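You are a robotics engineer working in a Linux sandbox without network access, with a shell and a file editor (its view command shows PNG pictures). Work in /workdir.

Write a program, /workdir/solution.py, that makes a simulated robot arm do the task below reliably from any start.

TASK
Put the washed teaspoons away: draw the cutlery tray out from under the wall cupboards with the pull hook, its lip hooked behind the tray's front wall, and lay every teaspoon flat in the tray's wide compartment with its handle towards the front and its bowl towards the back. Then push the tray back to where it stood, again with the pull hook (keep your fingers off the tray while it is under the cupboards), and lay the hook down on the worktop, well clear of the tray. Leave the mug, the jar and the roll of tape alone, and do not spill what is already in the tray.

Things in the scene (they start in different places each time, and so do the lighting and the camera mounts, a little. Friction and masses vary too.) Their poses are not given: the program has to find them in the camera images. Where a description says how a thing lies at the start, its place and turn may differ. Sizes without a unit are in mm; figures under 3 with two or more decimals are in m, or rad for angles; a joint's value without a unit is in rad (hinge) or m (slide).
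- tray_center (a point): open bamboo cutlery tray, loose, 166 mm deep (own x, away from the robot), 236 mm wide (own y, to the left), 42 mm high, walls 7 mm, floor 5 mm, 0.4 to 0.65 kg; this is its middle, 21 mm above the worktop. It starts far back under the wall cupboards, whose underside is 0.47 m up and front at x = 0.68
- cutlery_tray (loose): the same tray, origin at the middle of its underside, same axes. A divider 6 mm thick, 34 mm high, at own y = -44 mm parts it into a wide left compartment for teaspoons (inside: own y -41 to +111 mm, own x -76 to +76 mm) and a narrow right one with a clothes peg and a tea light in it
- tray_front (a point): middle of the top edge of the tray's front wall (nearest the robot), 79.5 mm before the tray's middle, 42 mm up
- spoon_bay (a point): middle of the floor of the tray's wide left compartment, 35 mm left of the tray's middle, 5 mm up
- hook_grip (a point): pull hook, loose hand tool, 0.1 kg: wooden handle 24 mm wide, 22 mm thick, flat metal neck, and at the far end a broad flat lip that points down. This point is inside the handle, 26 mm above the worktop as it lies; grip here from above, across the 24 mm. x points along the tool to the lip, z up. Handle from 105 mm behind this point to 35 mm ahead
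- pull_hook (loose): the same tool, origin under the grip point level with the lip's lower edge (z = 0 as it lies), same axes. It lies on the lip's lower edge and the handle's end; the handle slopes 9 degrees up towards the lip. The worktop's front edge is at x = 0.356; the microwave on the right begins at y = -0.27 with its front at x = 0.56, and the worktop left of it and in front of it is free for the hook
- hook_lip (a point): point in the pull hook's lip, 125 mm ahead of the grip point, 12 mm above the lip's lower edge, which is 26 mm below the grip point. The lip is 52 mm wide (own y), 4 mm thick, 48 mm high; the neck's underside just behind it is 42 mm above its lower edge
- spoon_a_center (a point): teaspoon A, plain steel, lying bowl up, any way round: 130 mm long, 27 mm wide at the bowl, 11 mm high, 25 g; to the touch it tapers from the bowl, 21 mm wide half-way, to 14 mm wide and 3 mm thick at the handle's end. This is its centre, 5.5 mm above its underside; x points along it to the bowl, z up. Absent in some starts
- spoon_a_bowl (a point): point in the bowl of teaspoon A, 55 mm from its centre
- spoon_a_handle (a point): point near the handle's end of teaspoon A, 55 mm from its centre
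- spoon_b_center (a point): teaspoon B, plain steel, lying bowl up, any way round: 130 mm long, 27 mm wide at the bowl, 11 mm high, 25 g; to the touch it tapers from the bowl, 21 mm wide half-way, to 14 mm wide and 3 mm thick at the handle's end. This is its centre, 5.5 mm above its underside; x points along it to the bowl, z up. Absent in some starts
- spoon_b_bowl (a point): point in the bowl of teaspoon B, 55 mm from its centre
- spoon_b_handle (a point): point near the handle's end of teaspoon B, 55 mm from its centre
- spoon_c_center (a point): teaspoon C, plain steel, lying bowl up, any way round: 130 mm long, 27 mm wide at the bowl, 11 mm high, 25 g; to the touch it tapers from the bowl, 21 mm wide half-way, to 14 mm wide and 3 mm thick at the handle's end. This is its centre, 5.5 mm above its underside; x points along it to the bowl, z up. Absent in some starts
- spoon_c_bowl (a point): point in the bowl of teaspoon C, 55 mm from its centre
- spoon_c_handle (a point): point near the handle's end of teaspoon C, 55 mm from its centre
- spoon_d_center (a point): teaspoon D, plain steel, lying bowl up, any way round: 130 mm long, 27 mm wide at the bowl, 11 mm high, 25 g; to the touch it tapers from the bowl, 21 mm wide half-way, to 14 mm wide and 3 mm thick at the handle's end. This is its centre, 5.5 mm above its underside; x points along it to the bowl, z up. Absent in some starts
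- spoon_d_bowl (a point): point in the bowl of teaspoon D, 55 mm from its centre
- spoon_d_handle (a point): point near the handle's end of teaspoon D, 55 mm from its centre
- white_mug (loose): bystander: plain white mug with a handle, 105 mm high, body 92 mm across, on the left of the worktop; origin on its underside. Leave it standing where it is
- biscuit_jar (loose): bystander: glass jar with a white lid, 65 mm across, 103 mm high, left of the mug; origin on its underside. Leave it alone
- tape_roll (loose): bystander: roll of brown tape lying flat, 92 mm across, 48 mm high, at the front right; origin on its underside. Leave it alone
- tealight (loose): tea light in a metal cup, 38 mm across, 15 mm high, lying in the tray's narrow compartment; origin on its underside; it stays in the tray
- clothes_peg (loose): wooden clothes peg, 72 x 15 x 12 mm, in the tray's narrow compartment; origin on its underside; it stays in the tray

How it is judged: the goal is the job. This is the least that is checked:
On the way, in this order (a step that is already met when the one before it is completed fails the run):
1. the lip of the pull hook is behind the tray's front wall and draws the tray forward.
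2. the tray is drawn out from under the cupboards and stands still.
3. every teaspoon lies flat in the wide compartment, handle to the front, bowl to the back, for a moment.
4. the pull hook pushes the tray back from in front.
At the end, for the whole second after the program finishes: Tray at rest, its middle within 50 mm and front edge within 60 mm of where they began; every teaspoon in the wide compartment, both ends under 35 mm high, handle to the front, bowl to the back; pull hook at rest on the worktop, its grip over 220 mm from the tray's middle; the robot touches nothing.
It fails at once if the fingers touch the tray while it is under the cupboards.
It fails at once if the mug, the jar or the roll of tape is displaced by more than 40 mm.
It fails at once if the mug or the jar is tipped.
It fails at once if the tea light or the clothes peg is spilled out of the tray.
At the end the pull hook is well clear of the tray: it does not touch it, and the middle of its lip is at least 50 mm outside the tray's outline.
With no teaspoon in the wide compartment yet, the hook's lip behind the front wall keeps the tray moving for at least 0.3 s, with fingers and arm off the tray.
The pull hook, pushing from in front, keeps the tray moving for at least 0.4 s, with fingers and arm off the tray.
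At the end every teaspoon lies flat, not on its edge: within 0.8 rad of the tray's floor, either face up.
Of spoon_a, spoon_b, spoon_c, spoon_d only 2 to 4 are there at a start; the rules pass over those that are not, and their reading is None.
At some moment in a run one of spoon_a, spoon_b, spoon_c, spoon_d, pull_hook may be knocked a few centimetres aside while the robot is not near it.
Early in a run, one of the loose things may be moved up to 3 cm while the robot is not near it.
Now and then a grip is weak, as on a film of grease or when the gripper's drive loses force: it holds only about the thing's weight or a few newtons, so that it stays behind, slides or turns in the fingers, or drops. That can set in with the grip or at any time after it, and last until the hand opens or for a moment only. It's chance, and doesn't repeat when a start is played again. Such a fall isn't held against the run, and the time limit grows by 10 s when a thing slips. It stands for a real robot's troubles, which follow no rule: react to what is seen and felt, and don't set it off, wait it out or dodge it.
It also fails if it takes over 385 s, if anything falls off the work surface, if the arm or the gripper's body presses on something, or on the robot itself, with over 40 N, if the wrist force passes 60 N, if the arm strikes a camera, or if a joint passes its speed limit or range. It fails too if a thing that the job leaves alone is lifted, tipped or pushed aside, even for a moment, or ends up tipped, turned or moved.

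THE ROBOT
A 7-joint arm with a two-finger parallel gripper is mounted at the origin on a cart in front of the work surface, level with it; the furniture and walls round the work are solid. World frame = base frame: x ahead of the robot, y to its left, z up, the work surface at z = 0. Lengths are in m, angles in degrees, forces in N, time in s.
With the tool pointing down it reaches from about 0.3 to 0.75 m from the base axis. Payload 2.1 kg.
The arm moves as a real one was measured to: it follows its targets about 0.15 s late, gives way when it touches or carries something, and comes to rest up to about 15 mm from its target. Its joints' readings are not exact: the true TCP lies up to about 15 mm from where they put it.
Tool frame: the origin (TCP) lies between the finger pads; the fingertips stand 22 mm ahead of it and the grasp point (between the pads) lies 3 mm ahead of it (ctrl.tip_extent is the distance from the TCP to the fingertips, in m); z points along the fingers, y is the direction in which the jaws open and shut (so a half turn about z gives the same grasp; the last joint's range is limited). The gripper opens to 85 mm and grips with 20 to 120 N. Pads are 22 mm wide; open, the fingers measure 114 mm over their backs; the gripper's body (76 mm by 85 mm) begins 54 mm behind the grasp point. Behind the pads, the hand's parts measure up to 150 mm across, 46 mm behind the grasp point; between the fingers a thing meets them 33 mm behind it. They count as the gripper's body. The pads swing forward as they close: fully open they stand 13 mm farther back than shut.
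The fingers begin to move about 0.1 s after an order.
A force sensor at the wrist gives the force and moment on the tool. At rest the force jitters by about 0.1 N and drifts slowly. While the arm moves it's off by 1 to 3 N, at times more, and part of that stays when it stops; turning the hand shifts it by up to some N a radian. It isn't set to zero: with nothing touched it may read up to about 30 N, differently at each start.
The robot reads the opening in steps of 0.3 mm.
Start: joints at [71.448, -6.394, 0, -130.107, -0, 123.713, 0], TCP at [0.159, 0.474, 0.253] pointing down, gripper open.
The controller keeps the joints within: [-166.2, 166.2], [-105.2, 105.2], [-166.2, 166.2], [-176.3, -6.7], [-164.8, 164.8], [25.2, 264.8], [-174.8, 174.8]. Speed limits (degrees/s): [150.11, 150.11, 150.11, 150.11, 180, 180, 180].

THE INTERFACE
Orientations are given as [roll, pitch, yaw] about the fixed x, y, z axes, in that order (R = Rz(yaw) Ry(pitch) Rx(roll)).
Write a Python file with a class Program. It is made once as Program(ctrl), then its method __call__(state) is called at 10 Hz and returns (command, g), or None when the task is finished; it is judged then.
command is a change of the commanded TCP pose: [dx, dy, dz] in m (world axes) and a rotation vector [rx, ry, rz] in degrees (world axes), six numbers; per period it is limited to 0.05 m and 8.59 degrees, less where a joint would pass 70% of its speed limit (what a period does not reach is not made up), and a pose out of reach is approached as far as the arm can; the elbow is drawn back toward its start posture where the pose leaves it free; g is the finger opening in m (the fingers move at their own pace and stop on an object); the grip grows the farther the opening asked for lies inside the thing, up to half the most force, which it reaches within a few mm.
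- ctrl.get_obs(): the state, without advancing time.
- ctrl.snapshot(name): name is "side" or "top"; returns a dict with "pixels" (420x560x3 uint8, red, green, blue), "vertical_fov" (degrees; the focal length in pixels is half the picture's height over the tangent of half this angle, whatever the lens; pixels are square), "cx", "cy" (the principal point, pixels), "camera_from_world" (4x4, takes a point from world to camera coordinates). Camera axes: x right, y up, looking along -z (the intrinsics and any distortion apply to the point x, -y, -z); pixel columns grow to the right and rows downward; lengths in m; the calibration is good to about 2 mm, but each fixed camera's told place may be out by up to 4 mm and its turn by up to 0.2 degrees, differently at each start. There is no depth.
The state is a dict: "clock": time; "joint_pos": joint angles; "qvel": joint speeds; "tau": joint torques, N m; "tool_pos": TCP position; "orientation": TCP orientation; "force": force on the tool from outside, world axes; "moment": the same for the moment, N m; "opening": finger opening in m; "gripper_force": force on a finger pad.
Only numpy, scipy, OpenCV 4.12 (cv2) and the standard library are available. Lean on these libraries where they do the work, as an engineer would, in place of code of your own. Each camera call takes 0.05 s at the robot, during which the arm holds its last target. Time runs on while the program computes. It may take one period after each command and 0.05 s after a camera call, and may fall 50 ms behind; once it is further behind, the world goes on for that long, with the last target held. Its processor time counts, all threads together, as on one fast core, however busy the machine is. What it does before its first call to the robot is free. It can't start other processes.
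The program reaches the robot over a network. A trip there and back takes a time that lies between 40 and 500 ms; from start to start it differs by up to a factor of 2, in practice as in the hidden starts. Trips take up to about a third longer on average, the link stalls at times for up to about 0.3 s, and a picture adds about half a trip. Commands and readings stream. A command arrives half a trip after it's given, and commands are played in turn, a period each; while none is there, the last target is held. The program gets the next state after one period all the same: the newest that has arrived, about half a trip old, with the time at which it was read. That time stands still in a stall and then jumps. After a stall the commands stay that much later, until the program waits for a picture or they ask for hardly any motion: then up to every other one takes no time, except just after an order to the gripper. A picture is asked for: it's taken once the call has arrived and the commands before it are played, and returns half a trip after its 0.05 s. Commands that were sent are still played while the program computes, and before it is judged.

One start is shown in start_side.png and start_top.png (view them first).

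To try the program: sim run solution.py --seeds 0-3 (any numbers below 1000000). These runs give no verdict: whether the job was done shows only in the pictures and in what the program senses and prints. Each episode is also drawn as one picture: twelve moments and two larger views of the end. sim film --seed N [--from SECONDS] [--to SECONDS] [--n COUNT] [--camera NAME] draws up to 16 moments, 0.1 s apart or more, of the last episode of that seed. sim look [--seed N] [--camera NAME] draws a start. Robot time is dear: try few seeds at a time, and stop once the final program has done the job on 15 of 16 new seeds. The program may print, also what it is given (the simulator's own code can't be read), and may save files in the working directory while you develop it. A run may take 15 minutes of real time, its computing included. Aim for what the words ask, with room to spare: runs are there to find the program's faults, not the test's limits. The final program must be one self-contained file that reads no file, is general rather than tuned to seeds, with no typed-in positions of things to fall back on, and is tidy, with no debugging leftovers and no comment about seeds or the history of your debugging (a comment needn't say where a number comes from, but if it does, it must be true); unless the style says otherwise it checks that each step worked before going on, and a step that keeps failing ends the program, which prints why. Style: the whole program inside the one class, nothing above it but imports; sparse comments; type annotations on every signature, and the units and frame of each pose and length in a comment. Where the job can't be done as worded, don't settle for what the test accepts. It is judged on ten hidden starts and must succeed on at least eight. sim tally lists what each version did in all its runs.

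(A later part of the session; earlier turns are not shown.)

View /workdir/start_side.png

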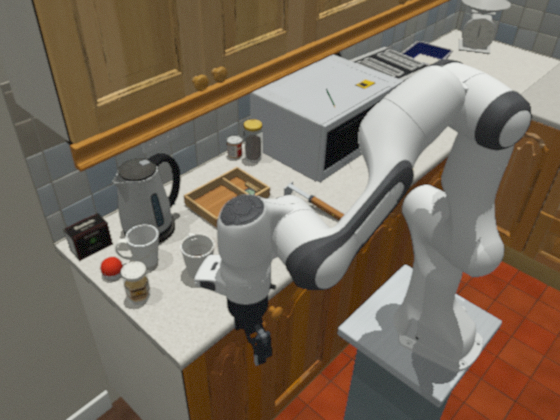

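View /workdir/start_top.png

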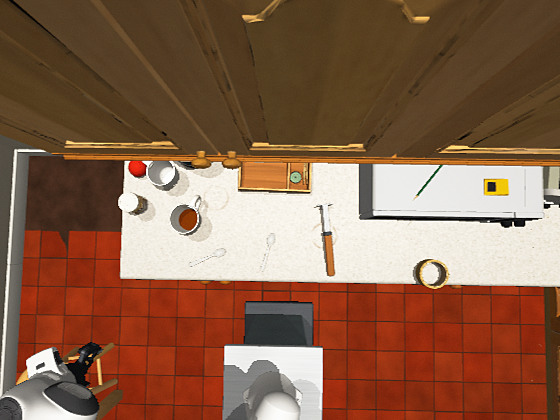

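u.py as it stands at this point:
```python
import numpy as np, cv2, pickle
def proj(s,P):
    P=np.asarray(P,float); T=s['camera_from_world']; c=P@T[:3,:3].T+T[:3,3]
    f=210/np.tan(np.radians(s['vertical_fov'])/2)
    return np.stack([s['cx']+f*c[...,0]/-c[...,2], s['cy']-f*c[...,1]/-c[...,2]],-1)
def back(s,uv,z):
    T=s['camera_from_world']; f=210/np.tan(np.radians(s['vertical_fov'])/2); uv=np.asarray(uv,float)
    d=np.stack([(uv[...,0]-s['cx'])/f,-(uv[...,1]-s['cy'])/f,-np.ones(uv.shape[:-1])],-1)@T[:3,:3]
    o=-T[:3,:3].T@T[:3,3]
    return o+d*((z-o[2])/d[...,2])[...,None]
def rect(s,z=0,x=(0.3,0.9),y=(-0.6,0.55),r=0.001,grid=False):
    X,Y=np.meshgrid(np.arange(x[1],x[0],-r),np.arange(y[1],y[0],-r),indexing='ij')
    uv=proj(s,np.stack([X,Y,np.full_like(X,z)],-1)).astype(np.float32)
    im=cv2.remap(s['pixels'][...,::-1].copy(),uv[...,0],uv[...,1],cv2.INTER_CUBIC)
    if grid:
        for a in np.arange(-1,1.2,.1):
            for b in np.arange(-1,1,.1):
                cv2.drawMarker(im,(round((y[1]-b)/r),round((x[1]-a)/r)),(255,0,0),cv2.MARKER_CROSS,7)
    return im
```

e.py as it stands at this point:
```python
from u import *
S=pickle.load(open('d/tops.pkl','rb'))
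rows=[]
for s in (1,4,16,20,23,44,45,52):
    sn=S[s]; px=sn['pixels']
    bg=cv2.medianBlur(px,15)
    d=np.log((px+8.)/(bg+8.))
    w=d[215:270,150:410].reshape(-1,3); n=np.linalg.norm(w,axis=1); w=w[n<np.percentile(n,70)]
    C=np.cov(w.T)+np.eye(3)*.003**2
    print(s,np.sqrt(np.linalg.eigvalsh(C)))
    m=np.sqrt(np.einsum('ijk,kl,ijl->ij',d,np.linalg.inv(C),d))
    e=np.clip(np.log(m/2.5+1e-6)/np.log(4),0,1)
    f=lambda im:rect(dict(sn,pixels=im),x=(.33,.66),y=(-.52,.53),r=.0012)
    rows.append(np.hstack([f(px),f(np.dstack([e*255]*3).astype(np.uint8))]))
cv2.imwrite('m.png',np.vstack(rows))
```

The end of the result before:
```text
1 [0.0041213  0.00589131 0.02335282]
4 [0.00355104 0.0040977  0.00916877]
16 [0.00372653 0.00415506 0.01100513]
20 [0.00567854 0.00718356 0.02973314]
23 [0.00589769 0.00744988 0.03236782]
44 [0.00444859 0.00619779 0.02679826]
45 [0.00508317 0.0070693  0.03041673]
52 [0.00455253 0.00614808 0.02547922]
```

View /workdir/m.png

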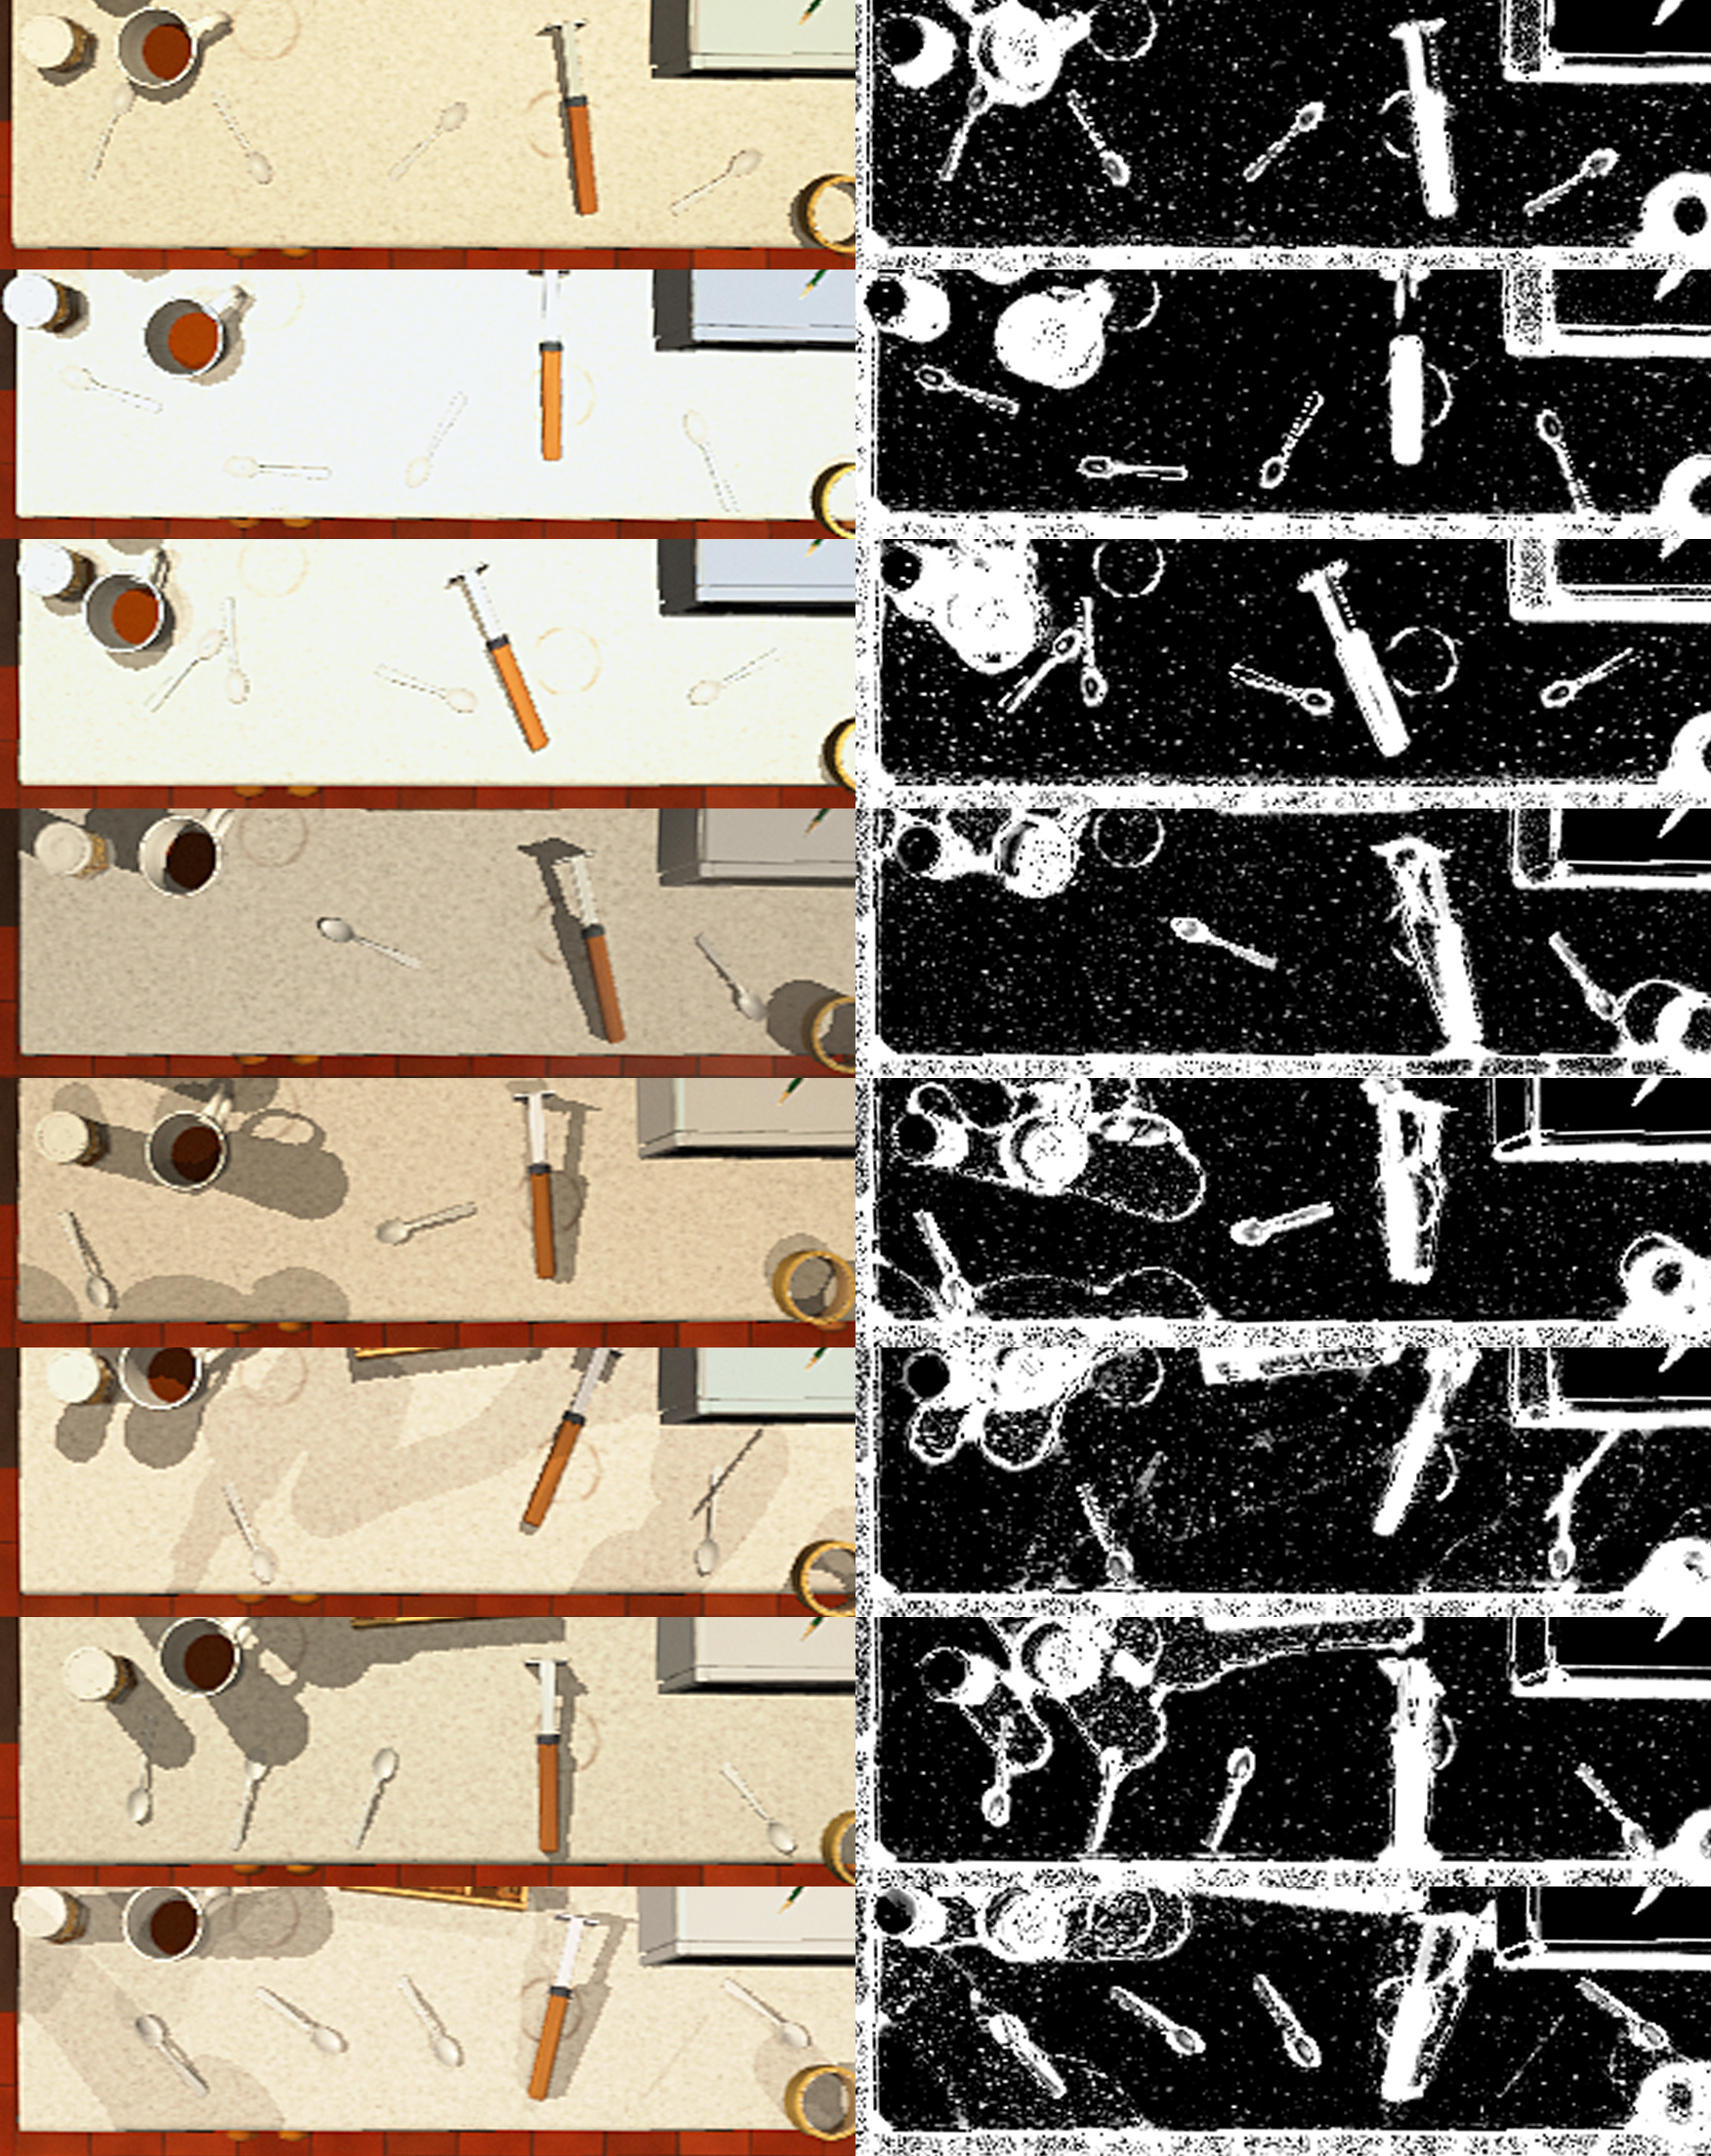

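```bash
cd /workdir; mkdir -p src; cat > src/0head.py <<'E'
from collections.abc import Callable, Generator
from itertools import product
from typing import Any

import cv2
import numpy as np
from numpy.typing import ArrayLike
from scipy import ndimage, optimize
from scipy.spatial.transform import Rotation


class Program:
    """Draws the cutlery tray out with the hook, lays the teaspoons in it and pushes it back."""

    # Units: m, rad, N, s. Frame: world (= robot base) unless a comment says "own" or "tool".
    # A "pose" is (x m, y m, yaw rad) in the world; a "snap" is a picture from the top camera.
    Steps = Generator[tuple[np.ndarray, float], None, Any]

    class Failure(Exception):
        """A step kept failing."""

    EDGE_X = 0.356  # m, world: front edge of the worktop
    EDGE_Y = 0.51  # m, world: left edge of the worktop
    CUPBOARD = (0.68, 0.47)  # m, world: x of the front, z of the underside
    MICROWAVE = (0.56, -0.27, 0.24)  # m, world: x of the front, y of the left side, z of the top
    TRAY = (0.083, 0.118, 0.042)  # m, own: half depth, half width, height
    CELL = 0.002  # m: cell of the search grid
    GRID = np.stack(np.mgrid[0.26:0.84:CELL, -0.62:0.54:CELL], -1)  # m, world x, y

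E
cat > src/2see.py <<'E'
    # ---- geometry ----

    @staticmethod
    def wrap(angle: ArrayLike) -> np.ndarray:
        return (np.asarray(angle) + np.pi) % (2 * np.pi) - np.pi

    @staticmethod
    def to_world(pose: ArrayLike, own: ArrayLike) -> np.ndarray:
        # own: m, (..., 2) or (..., 3) in the frame of the pose; a third column is kept as it is
        c, s = np.cos(pose[2]), np.sin(pose[2])
        out = np.array(own, float)
        out[..., :2] = out[..., :2] @ [[c, s], [-s, c]] + pose[:2]
        return out

    @staticmethod
    def to_own(pose: ArrayLike, world: ArrayLike) -> np.ndarray:
        # m, world to x, y in the frame of the pose
        c, s = np.cos(pose[2]), np.sin(pose[2])
        return (np.asarray(world)[..., :2] - pose[:2]) @ [[c, -s], [s, c]]

    @staticmethod
    def at_height(xy: ArrayLike, z: ArrayLike) -> np.ndarray:
        xy = np.asarray(xy)[..., :2]
        return np.concatenate([xy, np.broadcast_to(z, xy.shape[:-1])[..., None]], -1)

    @staticmethod
    def box_distance(own: np.ndarray, half: ArrayLike) -> np.ndarray:
        # m, signed, from own x, y to a rectangle about the origin
        d = np.abs(own) - half[:2]
        return np.linalg.norm(np.maximum(d, 0), axis=-1) + np.minimum(d.max(-1), 0)

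    @staticmethod
    def spoon_distance(own: np.ndarray) -> np.ndarray:
        # m, signed, from own x, y to a teaspoon's visible outline
        x, y = own[..., 0], own[..., 1]
        bowl = (np.hypot((x - 0.044) / 0.021, y / 0.0135) - 1) * 0.016
        half_width = np.interp(x, [-0.06, 0.01], [0.0065, 0.003])
        return np.minimum(bowl, np.maximum(np.abs(y) - half_width, np.abs(x + 0.015) - 0.05))

    @staticmethod
    def project(snap: dict, points: ArrayLike) -> np.ndarray:
        # m, world to pixels (column, row)
        view = snap["camera_from_world"]
        cam = np.asarray(points) @ view[:3, :3].T + view[:3, 3]
        focal = len(snap["pixels"]) / 2 / np.tan(np.radians(snap["vertical_fov"]) / 2)
        return [snap["cx"], snap["cy"]] + focal * cam[..., :2] / cam[..., 2:] * [-1, 1]

    # ---- vision ----

    def sample(self, snap: dict, image: np.ndarray, points: np.ndarray) -> np.ndarray:
        # points: m, world
        uv = self.project(snap, points)
        return ndimage.map_coordinates(image, [uv[..., 1], uv[..., 0]], np.float32, order=1)

    def hull_mask(self, snap: dict, points: ArrayLike) -> np.ndarray:
        # points: m, world
        mask = np.zeros(snap["pixels"].shape[:2], np.uint8)
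        hull = cv2.convexHull(np.round(self.project(snap, points) * 16).astype(np.int32))
        return cv2.fillConvexPoly(mask, hull, 1, shift=4) > 0

    def box_mask(self, snap: dict, pose: ArrayLike, xs: tuple, ys: tuple, zs: tuple) -> np.ndarray:
        # xs, ys, zs: m, extent of a box in the frame of the pose
        return self.hull_mask(snap, self.to_world(pose, list(product(xs, ys, zs))))

    def search(self, snap: dict, feature: np.ndarray, template: Callable, reach: float, z: float,
               yaws: np.ndarray) -> tuple[np.ndarray, np.ndarray]:
        """Best score and yaw in each grid cell of a template (own x, y to weight) at height z, m."""
        flat = self.sample(snap, feature, self.at_height(self.GRID, z))
        n = round(reach / self.CELL)
        patch = np.stack(np.mgrid[-n:n + 1, -n:n + 1], -1) * self.CELL
        best, best_yaw = np.full_like(flat, -np.inf), np.zeros_like(flat)
        for yaw in yaws:
            kernel = template(self.to_own((0, 0, yaw), patch)).astype(np.float32)
            score = cv2.filter2D(flat, -1, kernel, borderType=cv2.BORDER_CONSTANT)
            best_yaw[score > best] = yaw
            best = np.maximum(best, score)
        return best, best_yaw

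    def peak(self, score: np.ndarray, yaw: np.ndarray) -> tuple[np.ndarray, float]:
        cell = np.unravel_index(score.argmax(), score.shape)
        return np.r_[self.GRID[cell], yaw[cell]], score[cell]

    def refine(self, snap: dict, feature: np.ndarray, own: np.ndarray, weights: np.ndarray,
               pose: np.ndarray) -> tuple[np.ndarray, float]:
        """The pose near the given one at which weighted own points (m) collect most of a feature."""
        def cost(trial: np.ndarray) -> float:
            return -self.sample(snap, feature, self.to_world(trial, own)) @ weights

        simplex = pose + np.vstack([np.zeros(3), np.diag([0.003, 0.003, 0.04])])
        fit = optimize.minimize(cost, pose, method="Nelder-Mead",
                                options={"initial_simplex": simplex, "xatol": 3e-4, "maxfev": 150})
        return np.r_[fit.x[:2], self.wrap(fit.x[2])], -fit.fun

    @staticmethod
    def contrast(inside: np.ndarray, outside: np.ndarray) -> np.ndarray:
        return inside / inside.sum() - outside / outside.sum()

    def picture(self) -> dict:
        """A snap with the maps that the detectors share."""
        snap = dict(self.ctrl.snapshot("top"))
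        origin = np.zeros(3)
        snap["worktop"] = self.box_mask(snap, origin, (0.38, 0.55), (-0.45, 0.45), (0,))
        white = np.percentile(snap["pixels"][snap["worktop"]], 65, axis=0)
        rgb = (snap["pixels"] + np.float32(4)) / (white + 4).astype(np.float32)
        red, green, blue = np.moveaxis(rgb, -1, 0)
        snap["bright"] = rgb.mean(-1)
        snap["warm"] = np.log(red / blue)
        snap["wood"] = np.clip((snap["warm"] - 0.2) / 0.4, 0, 1)
        x, z = self.CUPBOARD
        snap["open"] = self.hull_mask(snap, [[self.EDGE_X + 0.012, -0.9, 0], [self.EDGE_X + 0.012, 0.9, 0],
                                             [x - 0.02, -0.6, z], [x - 0.02, 0.6, z]])
        snap["open"] &= self.box_mask(snap, origin, (0.2, 1), (-0.9, self.EDGE_Y - 0.01), (0,))
        snap["not_red"] = green > 0.42 * red
        return snap

    def find_tray(self, snap: dict) -> np.ndarray | None:
        def template(own: np.ndarray) -> np.ndarray:
            d = self.box_distance(own, self.TRAY)
            front = np.where(own[..., 0] < -0.05, 3, 1)
            return self.contrast(front * ((d < 0) & (d > -0.016)), front * ((d > 0) & (d < 0.016)))

        wood = (snap["wood"] - 0.5) * snap["open"]
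        pose, _ = self.peak(*self.search(snap, wood, template, 0.165, 0.03, np.radians(np.arange(-36, 37, 4))))
        # The light top of the walls and the divider, between darker wood, gives the exact pose.
        lines = [(np.linspace((-0.0795, -0.11, 0.042), (-0.0795, 0.11, 0.042), 110), (0.006, 0, 0)),
                 (np.linspace((-0.074, -0.044, 0.036), (0.074, -0.044, 0.036), 74), (0, 0.006, 0))]
        ridge = np.vstack([line + k * np.array(step) for k in (0, 1, -1) for line, step in lines])
        walls = [(np.linspace((-0.08, s * 0.118, 0.042), (0.08, s * 0.118, 0.042), 80), (0, s * 0.004, 0))
                 for s in (-1, 1)]
        walls += [(np.linspace((s * 0.083, -0.11, z), (s * 0.083, 0.11, z), 110), (s * 0.004, 0, 0))
                  for s, z in ((-1, 0.0), (1, 0.042))]
        edge = np.vstack([line + k * np.array(step) for k in (-1, -0.4, 0.4, 1) for line, step in walls])
        pose, score = self.refine(snap, wood, edge, np.repeat([2, -2], len(edge) // 2) / len(edge), pose)
        self.dbg["tray"] = score
        return pose if score > 0.15 else None

    def find_hook(self, snap: dict, tray: np.ndarray) -> np.ndarray | None:
        """Pose of the grip point."""
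        def template(own: np.ndarray) -> np.ndarray:
            d = self.box_distance(own + [0.0365, 0], (0.0665, 0.012))
            return self.contrast(d < 0, (d > 0) & (d < 0.01))

        wood = np.clip((snap["warm"] - 0.4) / 0.6, 0, 1)
        wood *= snap["open"] | snap["not_red"] & self.box_mask(snap, np.zeros(3), (0.2, 0.4), (-0.4, 0.4), (0,))
        wood[self.tray_mask(snap, tray, 0.002)] = 0
        pose, _ = self.peak(*self.search(snap, wood, template, 0.12, 0.03, np.radians(np.arange(-72, 73, 6))))
        own = np.stack(np.mgrid[-0.1145:0.042:0.001, -0.023:0.024:0.002], -1).reshape(-1, 2)
        pose, score = self.refine(snap, wood, self.at_height(own, 0.03 + 0.158 * own[:, 0]), template(own), pose)
        self.dbg["hook"] = score
        return pose if score > 0.6 else None

    def tray_mask(self, snap: dict, tray: np.ndarray, margin: float) -> np.ndarray:
        x, y = np.add(self.TRAY[:2], margin)  # m, own
        return self.box_mask(snap, tray, (-x, x), (-y, y), (0, self.TRAY[2]))

    def cylinder_mask(self, snap: dict, x: float, y: float, radius: float, height: float) -> np.ndarray:
        # m, world; it stands on the worktop
        return self.hull_mask(snap, [(x + radius * np.cos(a), y + radius * np.sin(a), z)
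                                     for a in np.arange(0, 6.28, 0.3) for z in (0, height)])

    def find_bystanders(self, snap: dict, taken: np.ndarray) -> dict[str, tuple]:
        """Mug, jar and tape as upright cylinders: x, y, radius, height in m, world."""
        def ring(feature: np.ndarray, z: float, *radii: float) -> np.ndarray:
            def template(own: np.ndarray) -> np.ndarray:
                r = np.linalg.norm(own, axis=-1)
                band = (r >= radii[0]) & (r < radii[1])
                return band / band.sum()
            return self.search(snap, feature, template, radii[1], z, np.zeros(1))[0]

        def best(score: np.ndarray, where: np.ndarray) -> np.ndarray:
            return self.GRID[where][score[where].argmax()]

        x, y = np.moveaxis(self.GRID, -1, 0)
        bright, wood = np.minimum(snap["bright"], 1.1), snap["wood"] * ~taken
        tea = np.clip((snap["warm"] - 0.5) / 0.5, 0, 1) * ~taken * snap["open"]
        left = (y > 0.15) & (x > 0.45) & (x < 0.69)
        mug = best(ring(tea, 0.03, 0, 0.026) + ring(bright, 0.105, 0.042, 0.046)
                   - ring(bright, 0.105, 0.033, 0.039) - ring(tea, 0.105, 0.044, 0.052), left)
        tan = wood * snap["not_red"]
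        tape = best(ring(tan, 0.048, 0.038, 0.046) - 0.5 * ring(tan, 0.048, 0.048, 0.056),
                    (y < -0.3) & (x < 0.55))
        filling = np.clip(snap["warm"] / 0.4, 0, 1) * snap["not_red"] * snap["open"] * ~taken
        filling *= ~self.cylinder_mask(snap, *mug, 0.048, 0.105)
        jar = best(2 * ring(filling, 0.04, 0, 0.03) + ring(bright - 2 * filling, 0.103, 0, 0.031), left & (y > mug[1]))
        return {"mug": (*mug, 0.046, 0.105), "jar": (*jar, 0.0325, 0.103), "tape": (*tape, 0.046, 0.048)}

    def steel_map(self, snap: dict, tray: np.ndarray, taken: np.ndarray) -> np.ndarray:
        """0 to 1: how unlike the speckled worktop, or the tray's wood, a pixel is."""
        pixels = snap["pixels"]
        change = np.log((pixels + np.float32(8)) / (cv2.medianBlur(pixels, 15) + np.float32(8)))
        speckle = change[snap["worktop"]]
        size = np.linalg.norm(speckle, axis=1)
        spread = np.cov(speckle[size <= np.percentile(size, 70)].T) + 1e-5 * np.eye(3)
        surprise = np.linalg.norm(change @ np.linalg.cholesky(np.linalg.inv(spread)), axis=-1)
        steel = np.log(np.clip(surprise / 2.5, 1, 3)) / np.log(3)
        steel[taken | ~snap["open"]] = 0.2
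        grey = np.clip((0.7 - snap["warm"]) / 0.4, 0, 1) * (snap["bright"] > 0.3)
        grey *= pixels[..., 1] < 1.12 * pixels[..., 0]
        inner = self.tray_mask(snap, tray, -0.008) & snap["open"]
        steel[inner] = grey[inner]
        return steel

    def find_spoons(self, snap: dict, steel: np.ndarray) -> list[np.ndarray]:
        def parts(own: np.ndarray) -> tuple[np.ndarray, np.ndarray]:
            d = self.spoon_distance(own)
            return (np.interp(d, [-0.007, -0.003, 0, 0.002], [0.3, 1, 1, 0]),
                    np.interp(d, [0.002, 0.005, 0.008, 0.011], [0, 1, 1, 0]))

        def template(own: np.ndarray) -> np.ndarray:
            return self.contrast(*parts(own))

        own = np.stack(np.mgrid[-0.08:0.082:0.002, -0.026:0.027:0.002], -1).reshape(-1, 2)
        own = self.at_height(own[template(own) != 0], 0.007)
        inside, outside = parts(own)
        x, y = own[:, 0], own[:, 1]
        pieces = [x < -0.03, (x >= -0.03) & (x < 0.022), (x > 0.022) & (y > 0.005), (x > 0.022) & (y < -0.005)]
        pieces = np.array([self.contrast(inside * piece, outside * piece) for piece in pieces])
        score, yaw = self.search(snap, steel, template, 0.082, 0.007, np.radians(np.arange(-180, 180, 5)))
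        spoons = []
        self.dbg["cand"] = []
        for _ in range(10):
            pose, coarse = self.peak(score, yaw)
            if coarse < 0.25 or len(spoons) == 4:
                break
            score[self.box_distance(self.to_own(pose, self.GRID), (0.04, 0.01)) < 0] = 0
            pose, total = max((self.refine(snap, steel, own, template(own), pose + [0, 0, turn])
                               for turn in (0, np.pi)), key=lambda fit: fit[1])
            each = pieces @ self.sample(snap, steel, self.to_world(pose, own))
            self.dbg["cand"].append((pose, total, each))
            if total > 0.33 and each.min() > 0.12:
                spoons.append(pose)
                steel = steel * ~(self.box_mask(snap, pose, (-0.065, 0.03), (-0.005, 0.005), (0.007,))
                                  | self.box_mask(snap, pose, (0.027, 0.063), (-0.011, 0.011), (0.007,)))
        return spoons

    def survey(self) -> None:
        """Finds everything in a new picture."""
        snap = self.picture()
        tray = self.find_tray(snap)
        if tray is None:
            raise self.Failure("the tray is not to be seen")
        self.tray, self.hook = tray, self.find_hook(snap, tray)
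        taken = self.tray_mask(snap, tray, 0.006)
        if self.hook is not None:
            taken |= self.box_mask(snap, self.hook, (-0.11, 0.13), (-0.017, 0.017), (0, 0.04))
            taken |= self.box_mask(snap, self.hook, (0.117, 0.133), (-0.03, 0.03), (0, 0.048))
        self.bystanders = self.find_bystanders(snap, taken)
        for x, y, radius, height in self.bystanders.values():
            taken |= self.cylinder_mask(snap, x, y, radius + 0.003, height)
        x, y, z = self.MICROWAVE
        taken |= self.box_mask(snap, np.zeros(3), (x, 1), (-1, y), (0, z))
        self.dbg["steel"] = self.steel_map(snap, tray, taken)
        self.spoons = self.find_spoons(snap, self.steel_map(snap, tray, taken))

E
cat > tv.py <<'E'
from u import *
import sys,time
cv2.setNumThreads(1)
np.set_printoptions(precision=2,suppress=True,linewidth=200)
exec(open('src/0head.py').read()+open('src/2see.py').read())
class C:
    def snapshot(s,n): return s.s
def see(sn):
    P=Program(); P.ctrl=C(); P.ctrl.s=sn; P.dbg={}; P.survey(); return P
def draw(P,sn,r=.002,X=(.32,.78),Y=(-.6,.53),steel=False):
    im=rect(dict(sn,pixels=np.dstack([P.dbg['steel']*255]*3).astype(np.uint8)) if steel else sn,x=X,y=Y,r=r)
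    def poly(W,c):
        W=back(sn,proj(sn,W),0); cv2.polylines(im,[np.round(np.c_[(Y[1]-W[:,1]),(X[1]-W[:,0])]/r*16).astype(np.int32)],True,c,1,cv2.LINE_AA,4)
    poly(P.to_world(P.tray,[[-.083,-.118,.042],[-.083,.118,.042],[.083,.118,.042],[.083,-.118,.042]]),(255,0,0))
    if P.hook is not None: poly(P.to_world(P.hook,[[-.105,0,.02],[.125,0,.048],[.125,.026,.048],[.125,-.026,.048],[.125,0,.048]]),(255,0,0))
    for x,y,R,h in P.bystanders.values(): poly(np.array([[x+R*np.cos(a),y+R*np.sin(a),h] for a in np.arange(0,6.28,.2)]),(0,180,0))
    for p in P.spoons: poly(P.to_world(p,[[-.065,-.012,.007],[-.065,.012,.007],[.065,.022,.007],[.065,-.022,.007]]),(255,0,255))
    return im
def sheet(c,n,f='m.png'):
    c=list(c)
    while len(c)%n: c.append(c[0]*0)
    cv2.imwrite(f,np.vstack([np.hstack(c[i:i+n]) for i in range(0,len(c),n)]))
if __name__=='__main__':
    S=pickle.load(open('d/tops.pkl','rb')); c=[]; out={}
    for s,sn in S.items():
        t=time.process_time(); P=see(sn); t=time.process_time()-t
        out[s]=(P.tray,P.hook,P.bystanders,P.spoons)
        print(s,f"{t:.1f}s tray {P.dbg['tray']:.2f} hook {P.dbg['hook']:.2f}",len(P.spoons),' '.join(f"{t:.2f}/{e.min():.2f}" for p,t,e in P.dbg['cand']))
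        c.append(draw(P,sn,.0023)); cv2.putText(c[-1],str(s),(440,40),0,.6,(255,0,0),2)
    sheet(c[:28],4);sheet(c[28:],4,'m2.png'); pickle.dump(out,open('d/scenes.pkl','wb'))
E
OMP_NUM_THREADS=1 python3 tv.py
```

View /workdir/m.png

View /workdir/m2.png

```text
0 1.8s tray 0.40 hook 0.89 4 0.72/0.65 0.70/0.60 0.43/0.36 0.39/0.26
1 1.7s tray 0.34 hook 0.88 4 0.72/0.69 0.69/0.62 0.60/0.50 0.60/0.48
2 1.5s tray 0.32 hook 0.88 4 0.78/0.74 0.75/0.69 0.61/0.55 0.52/0.39
3 1.6s tray 0.36 hook 0.85 4 0.78/0.71 0.76/0.70 0.75/0.71 0.18/-0.00 0.42/0.25
4 1.6s tray 0.30 hook 0.88 4 0.64/0.56 0.62/0.57 0.59/0.42 0.56/0.40
5 1.8s tray 0.33 hook 0.88 4 0.66/0.63 0.65/0.49 0.60/0.37 0.45/0.00 0.43/0.01 0.39/0.29
6 1.6s tray 0.27 hook 0.78 4 0.61/0.45 0.61/0.47 0.59/0.38 0.54/0.31
7 1.6s tray 0.29 hook 0.87 4 0.69/0.58 0.69/0.57 0.65/0.50 0.64/0.37
8 1.6s tray 0.37 hook 0.88 4 0.77/0.72 0.64/0.43 0.62/0.34 0.47/0.20
9 1.9s tray 0.39 hook 0.88 4 0.77/0.71 0.69/0.53 0.61/0.40 0.24/0.15 0.45/0.09 0.44/0.04 0.44/0.03 0.42/0.02 0.25/-0.00 0.41/0.20
10 1.7s tray 0.32 hook 0.80 4 0.73/0.57 0.68/0.55 0.57/0.37 0.47/0.34
11 1.8s tray 0.44 hook 0.88 4 0.69/0.63 0.67/0.58 0.65/0.59 0.64/0.03 0.52/0.33
12 1.7s tray 0.40 hook 0.87 4 0.71/0.58 0.72/0.70 0.70/0.57 0.44/0.18
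13 1.5s tray 0.27 hook 0.72 4 0.76/0.72 0.76/0.67 0.39/0.19 0.40/0.15
14 1.6s tray 0.31 hook 0.87 4 0.70/0.66 0.70/0.60 0.44/0.38 0.41/0.10 0.28/0.00 0.36/0.19
15 1.7s tray 0.24 hook 0.69 4 0.57/0.34 0.48/0.24 0.44/0.17 0.24/0.03 0.39/0.21
16 1.7s tray 0.35 hook 0.89 4 0.61/0.54 0.63/0.35 0.58/0.33 0.59/0.40
17 1.7s tray 0.21 hook 0.71 4 0.77/0.67 0.76/0.68 0.46/0.30 0.40/0.19
18 1.7s tray 0.37 hook 0.86 4 0.82/0.79 0.78/0.68 0.74/0.69 0.40/0.29
19 1.7s tray 0.32 hook 0.86 4 0.74/0.54 0.69/0.56 0.68/0.55 0.65/0.55
20 1.8s tray 0.40 hook 0.56 4 0.80/0.77 0.63/0.39 0.51/0.42 0.31/-0.03 0.22/0.11 0.42/0.19
21 1.7s tray 0.20 hook 0.83 4 0.66/0.52 0.61/0.42 0.61/0.28 0.43/0.29
22 1.7s tray 0.37 hook 0.88 4 0.70/0.58 0.65/0.53 0.67/0.64 0.57/0.33
23 1.8s tray 0.30 hook 0.81 4 0.62/0.42 0.47/0.02 0.47/0.00 0.46/0.29 0.45/0.23 0.43/0.22
24 1.7s tray 0.33 hook 0.65 4 0.61/0.50 0.60/0.37 0.59/0.47 0.52/0.34
25 1.8s tray 0.32 hook 0.68 4 0.50/0.33 0.49/0.35 0.43/0.26 0.24/0.08 0.27/-0.00 0.40/0.24
26 1.7s tray 0.36 hook 0.86 4 0.75/0.69 0.65/0.49 0.61/0.46 0.43/0.06 0.39/0.19
27 1.7s tray 0.41 hook 0.87 4 0.79/0.74 0.66/0.56 0.41/0.23 0.24/0.01 0.44/0.25
28 1.5s tray 0.34 hook 0.86 4 0.72/0.67 0.69/0.62 0.66/0.52 0.62/0.47
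29 1.6s tray 0.40 hook 0.87 4 0.75/0.67 0.61/0.27 0.45/0.30 0.43/0.04 0.40/0.27
30 1.8s tray 0.28 hook 0.85 4 0.80/0.70 0.70/0.61 0.71/0.58 0.45/0.31
31 1.6s tray 0.30 hook 0.86 4 0.74/0.61 0.72/0.57 0.68/0.62 0.64/0.47
32 1.7s tray 0.30 hook 0.88 4 0.62/0.52 0.62/0.50 0.55/0.39 0.44/0.23
33 1.7s tray 0.37 hook 0.87 4 0.57/0.47 0.58/0.32 0.28/-0.19 0.56/0.57 0.56/0.37
34 1.7s tray 0.28 hook 0.74 4 0.71/0.61 0.65/0.55 0.65/0.40 0.62/0.50
35 1.7s tray 0.29 hook 0.72 4 0.71/0.58 0.67/0.54 0.66/0.56 0.62/0.49
36 1.7s tray 0.30 hook 0.86 4 0.72/0.63 0.67/0.66 0.58/0.31 0.57/0.37
37 1.7s tray 0.37 hook 0.90 4 0.68/0.51 0.63/0.31 0.62/0.34 0.52/0.27
38 1.7s tray 0.38 hook 0.87 4 0.67/0.63 0.55/0.20 0.51/0.15 0.50/0.34
39 1.6s tray 0.32 hook 0.88 4 0.63/0.46 0.61/0.44 0.64/0.40 0.43/0.22
40 1.6s tray 0.38 hook 0.86 4 0.77/0.73 0.68/0.52 0.44/0.27 0.39/0.15
41 1.8s tray 0.26 hook 0.81 4 0.74/0.69 0.69/0.59 0.60/0.33 0.43/0.26
42 2.0s tray 0.21 hook 0.74 4 0.65/0.48 0.57/0.34 0.50/0.04 0.49/0.06 0.47/0.01 0.26/0.01 0.41/0.23 0.39/0.16
43 1.7s tray 0.31 hook 0.90 4 0.73/0.66 0.70/0.44 0.56/0.33 0.42/0.19
44 1.7s tray 0.39 hook 0.87 4 0.60/0.39 0.48/0.35 0.46/0.30 0.45/0.13
45 1.6s tray 0.40 hook 0.86 4 0.69/0.51 0.61/0.47 0.60/0.20 0.56/0.41
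46 1.9s tray 0.32 hook 0.89 4 0.64/0.53 0.60/0.55 0.61/0.52 0.25/0.03 0.40/0.09 0.38/0.30
47 1.8s tray 0.36 hook 0.91 4 0.67/0.45 0.63/0.58 0.45/0.15 0.41/-0.01 0.39/0.21
48 1.7s tray 0.41 hook 0.88 4 0.75/0.69 0.73/0.68 0.65/0.55 0.57/0.41
49 1.7s tray 0.29 hook 0.79 4 0.75/0.72 0.74/0.66 0.42/0.05 0.36/0.15 0.17/-0.02 0.35/0.14
50 1.7s tray 0.35 hook 0.88 4 0.69/0.60 0.68/0.57 0.43/0.27 0.40/-0.12 0.40/0.24
51 1.5s tray 0.29 hook 0.88 4 0.67/0.49 0.63/0.48 0.57/0.44 0.46/0.23
52 1.6s tray 0.34 hook 0.83 4 0.56/0.44 0.52/0.36 0.51/0.00 0.48/0.16 0.46/0.18
53 1.7s tray 0.39 hook 0.88 4 0.74/0.68 0.73/0.64 0.74/0.68 0.68/0.61
54 1.7s tray 0.34 hook 0.63 4 0.71/0.56 0.64/0.39 0.45/0.18 0.36/0.19
55 1.7s tray 0.29 hook 0.87 4 0.68/0.61 0.65/0.48 0.61/0.52 0.29/0.13 0.38/0.27
```

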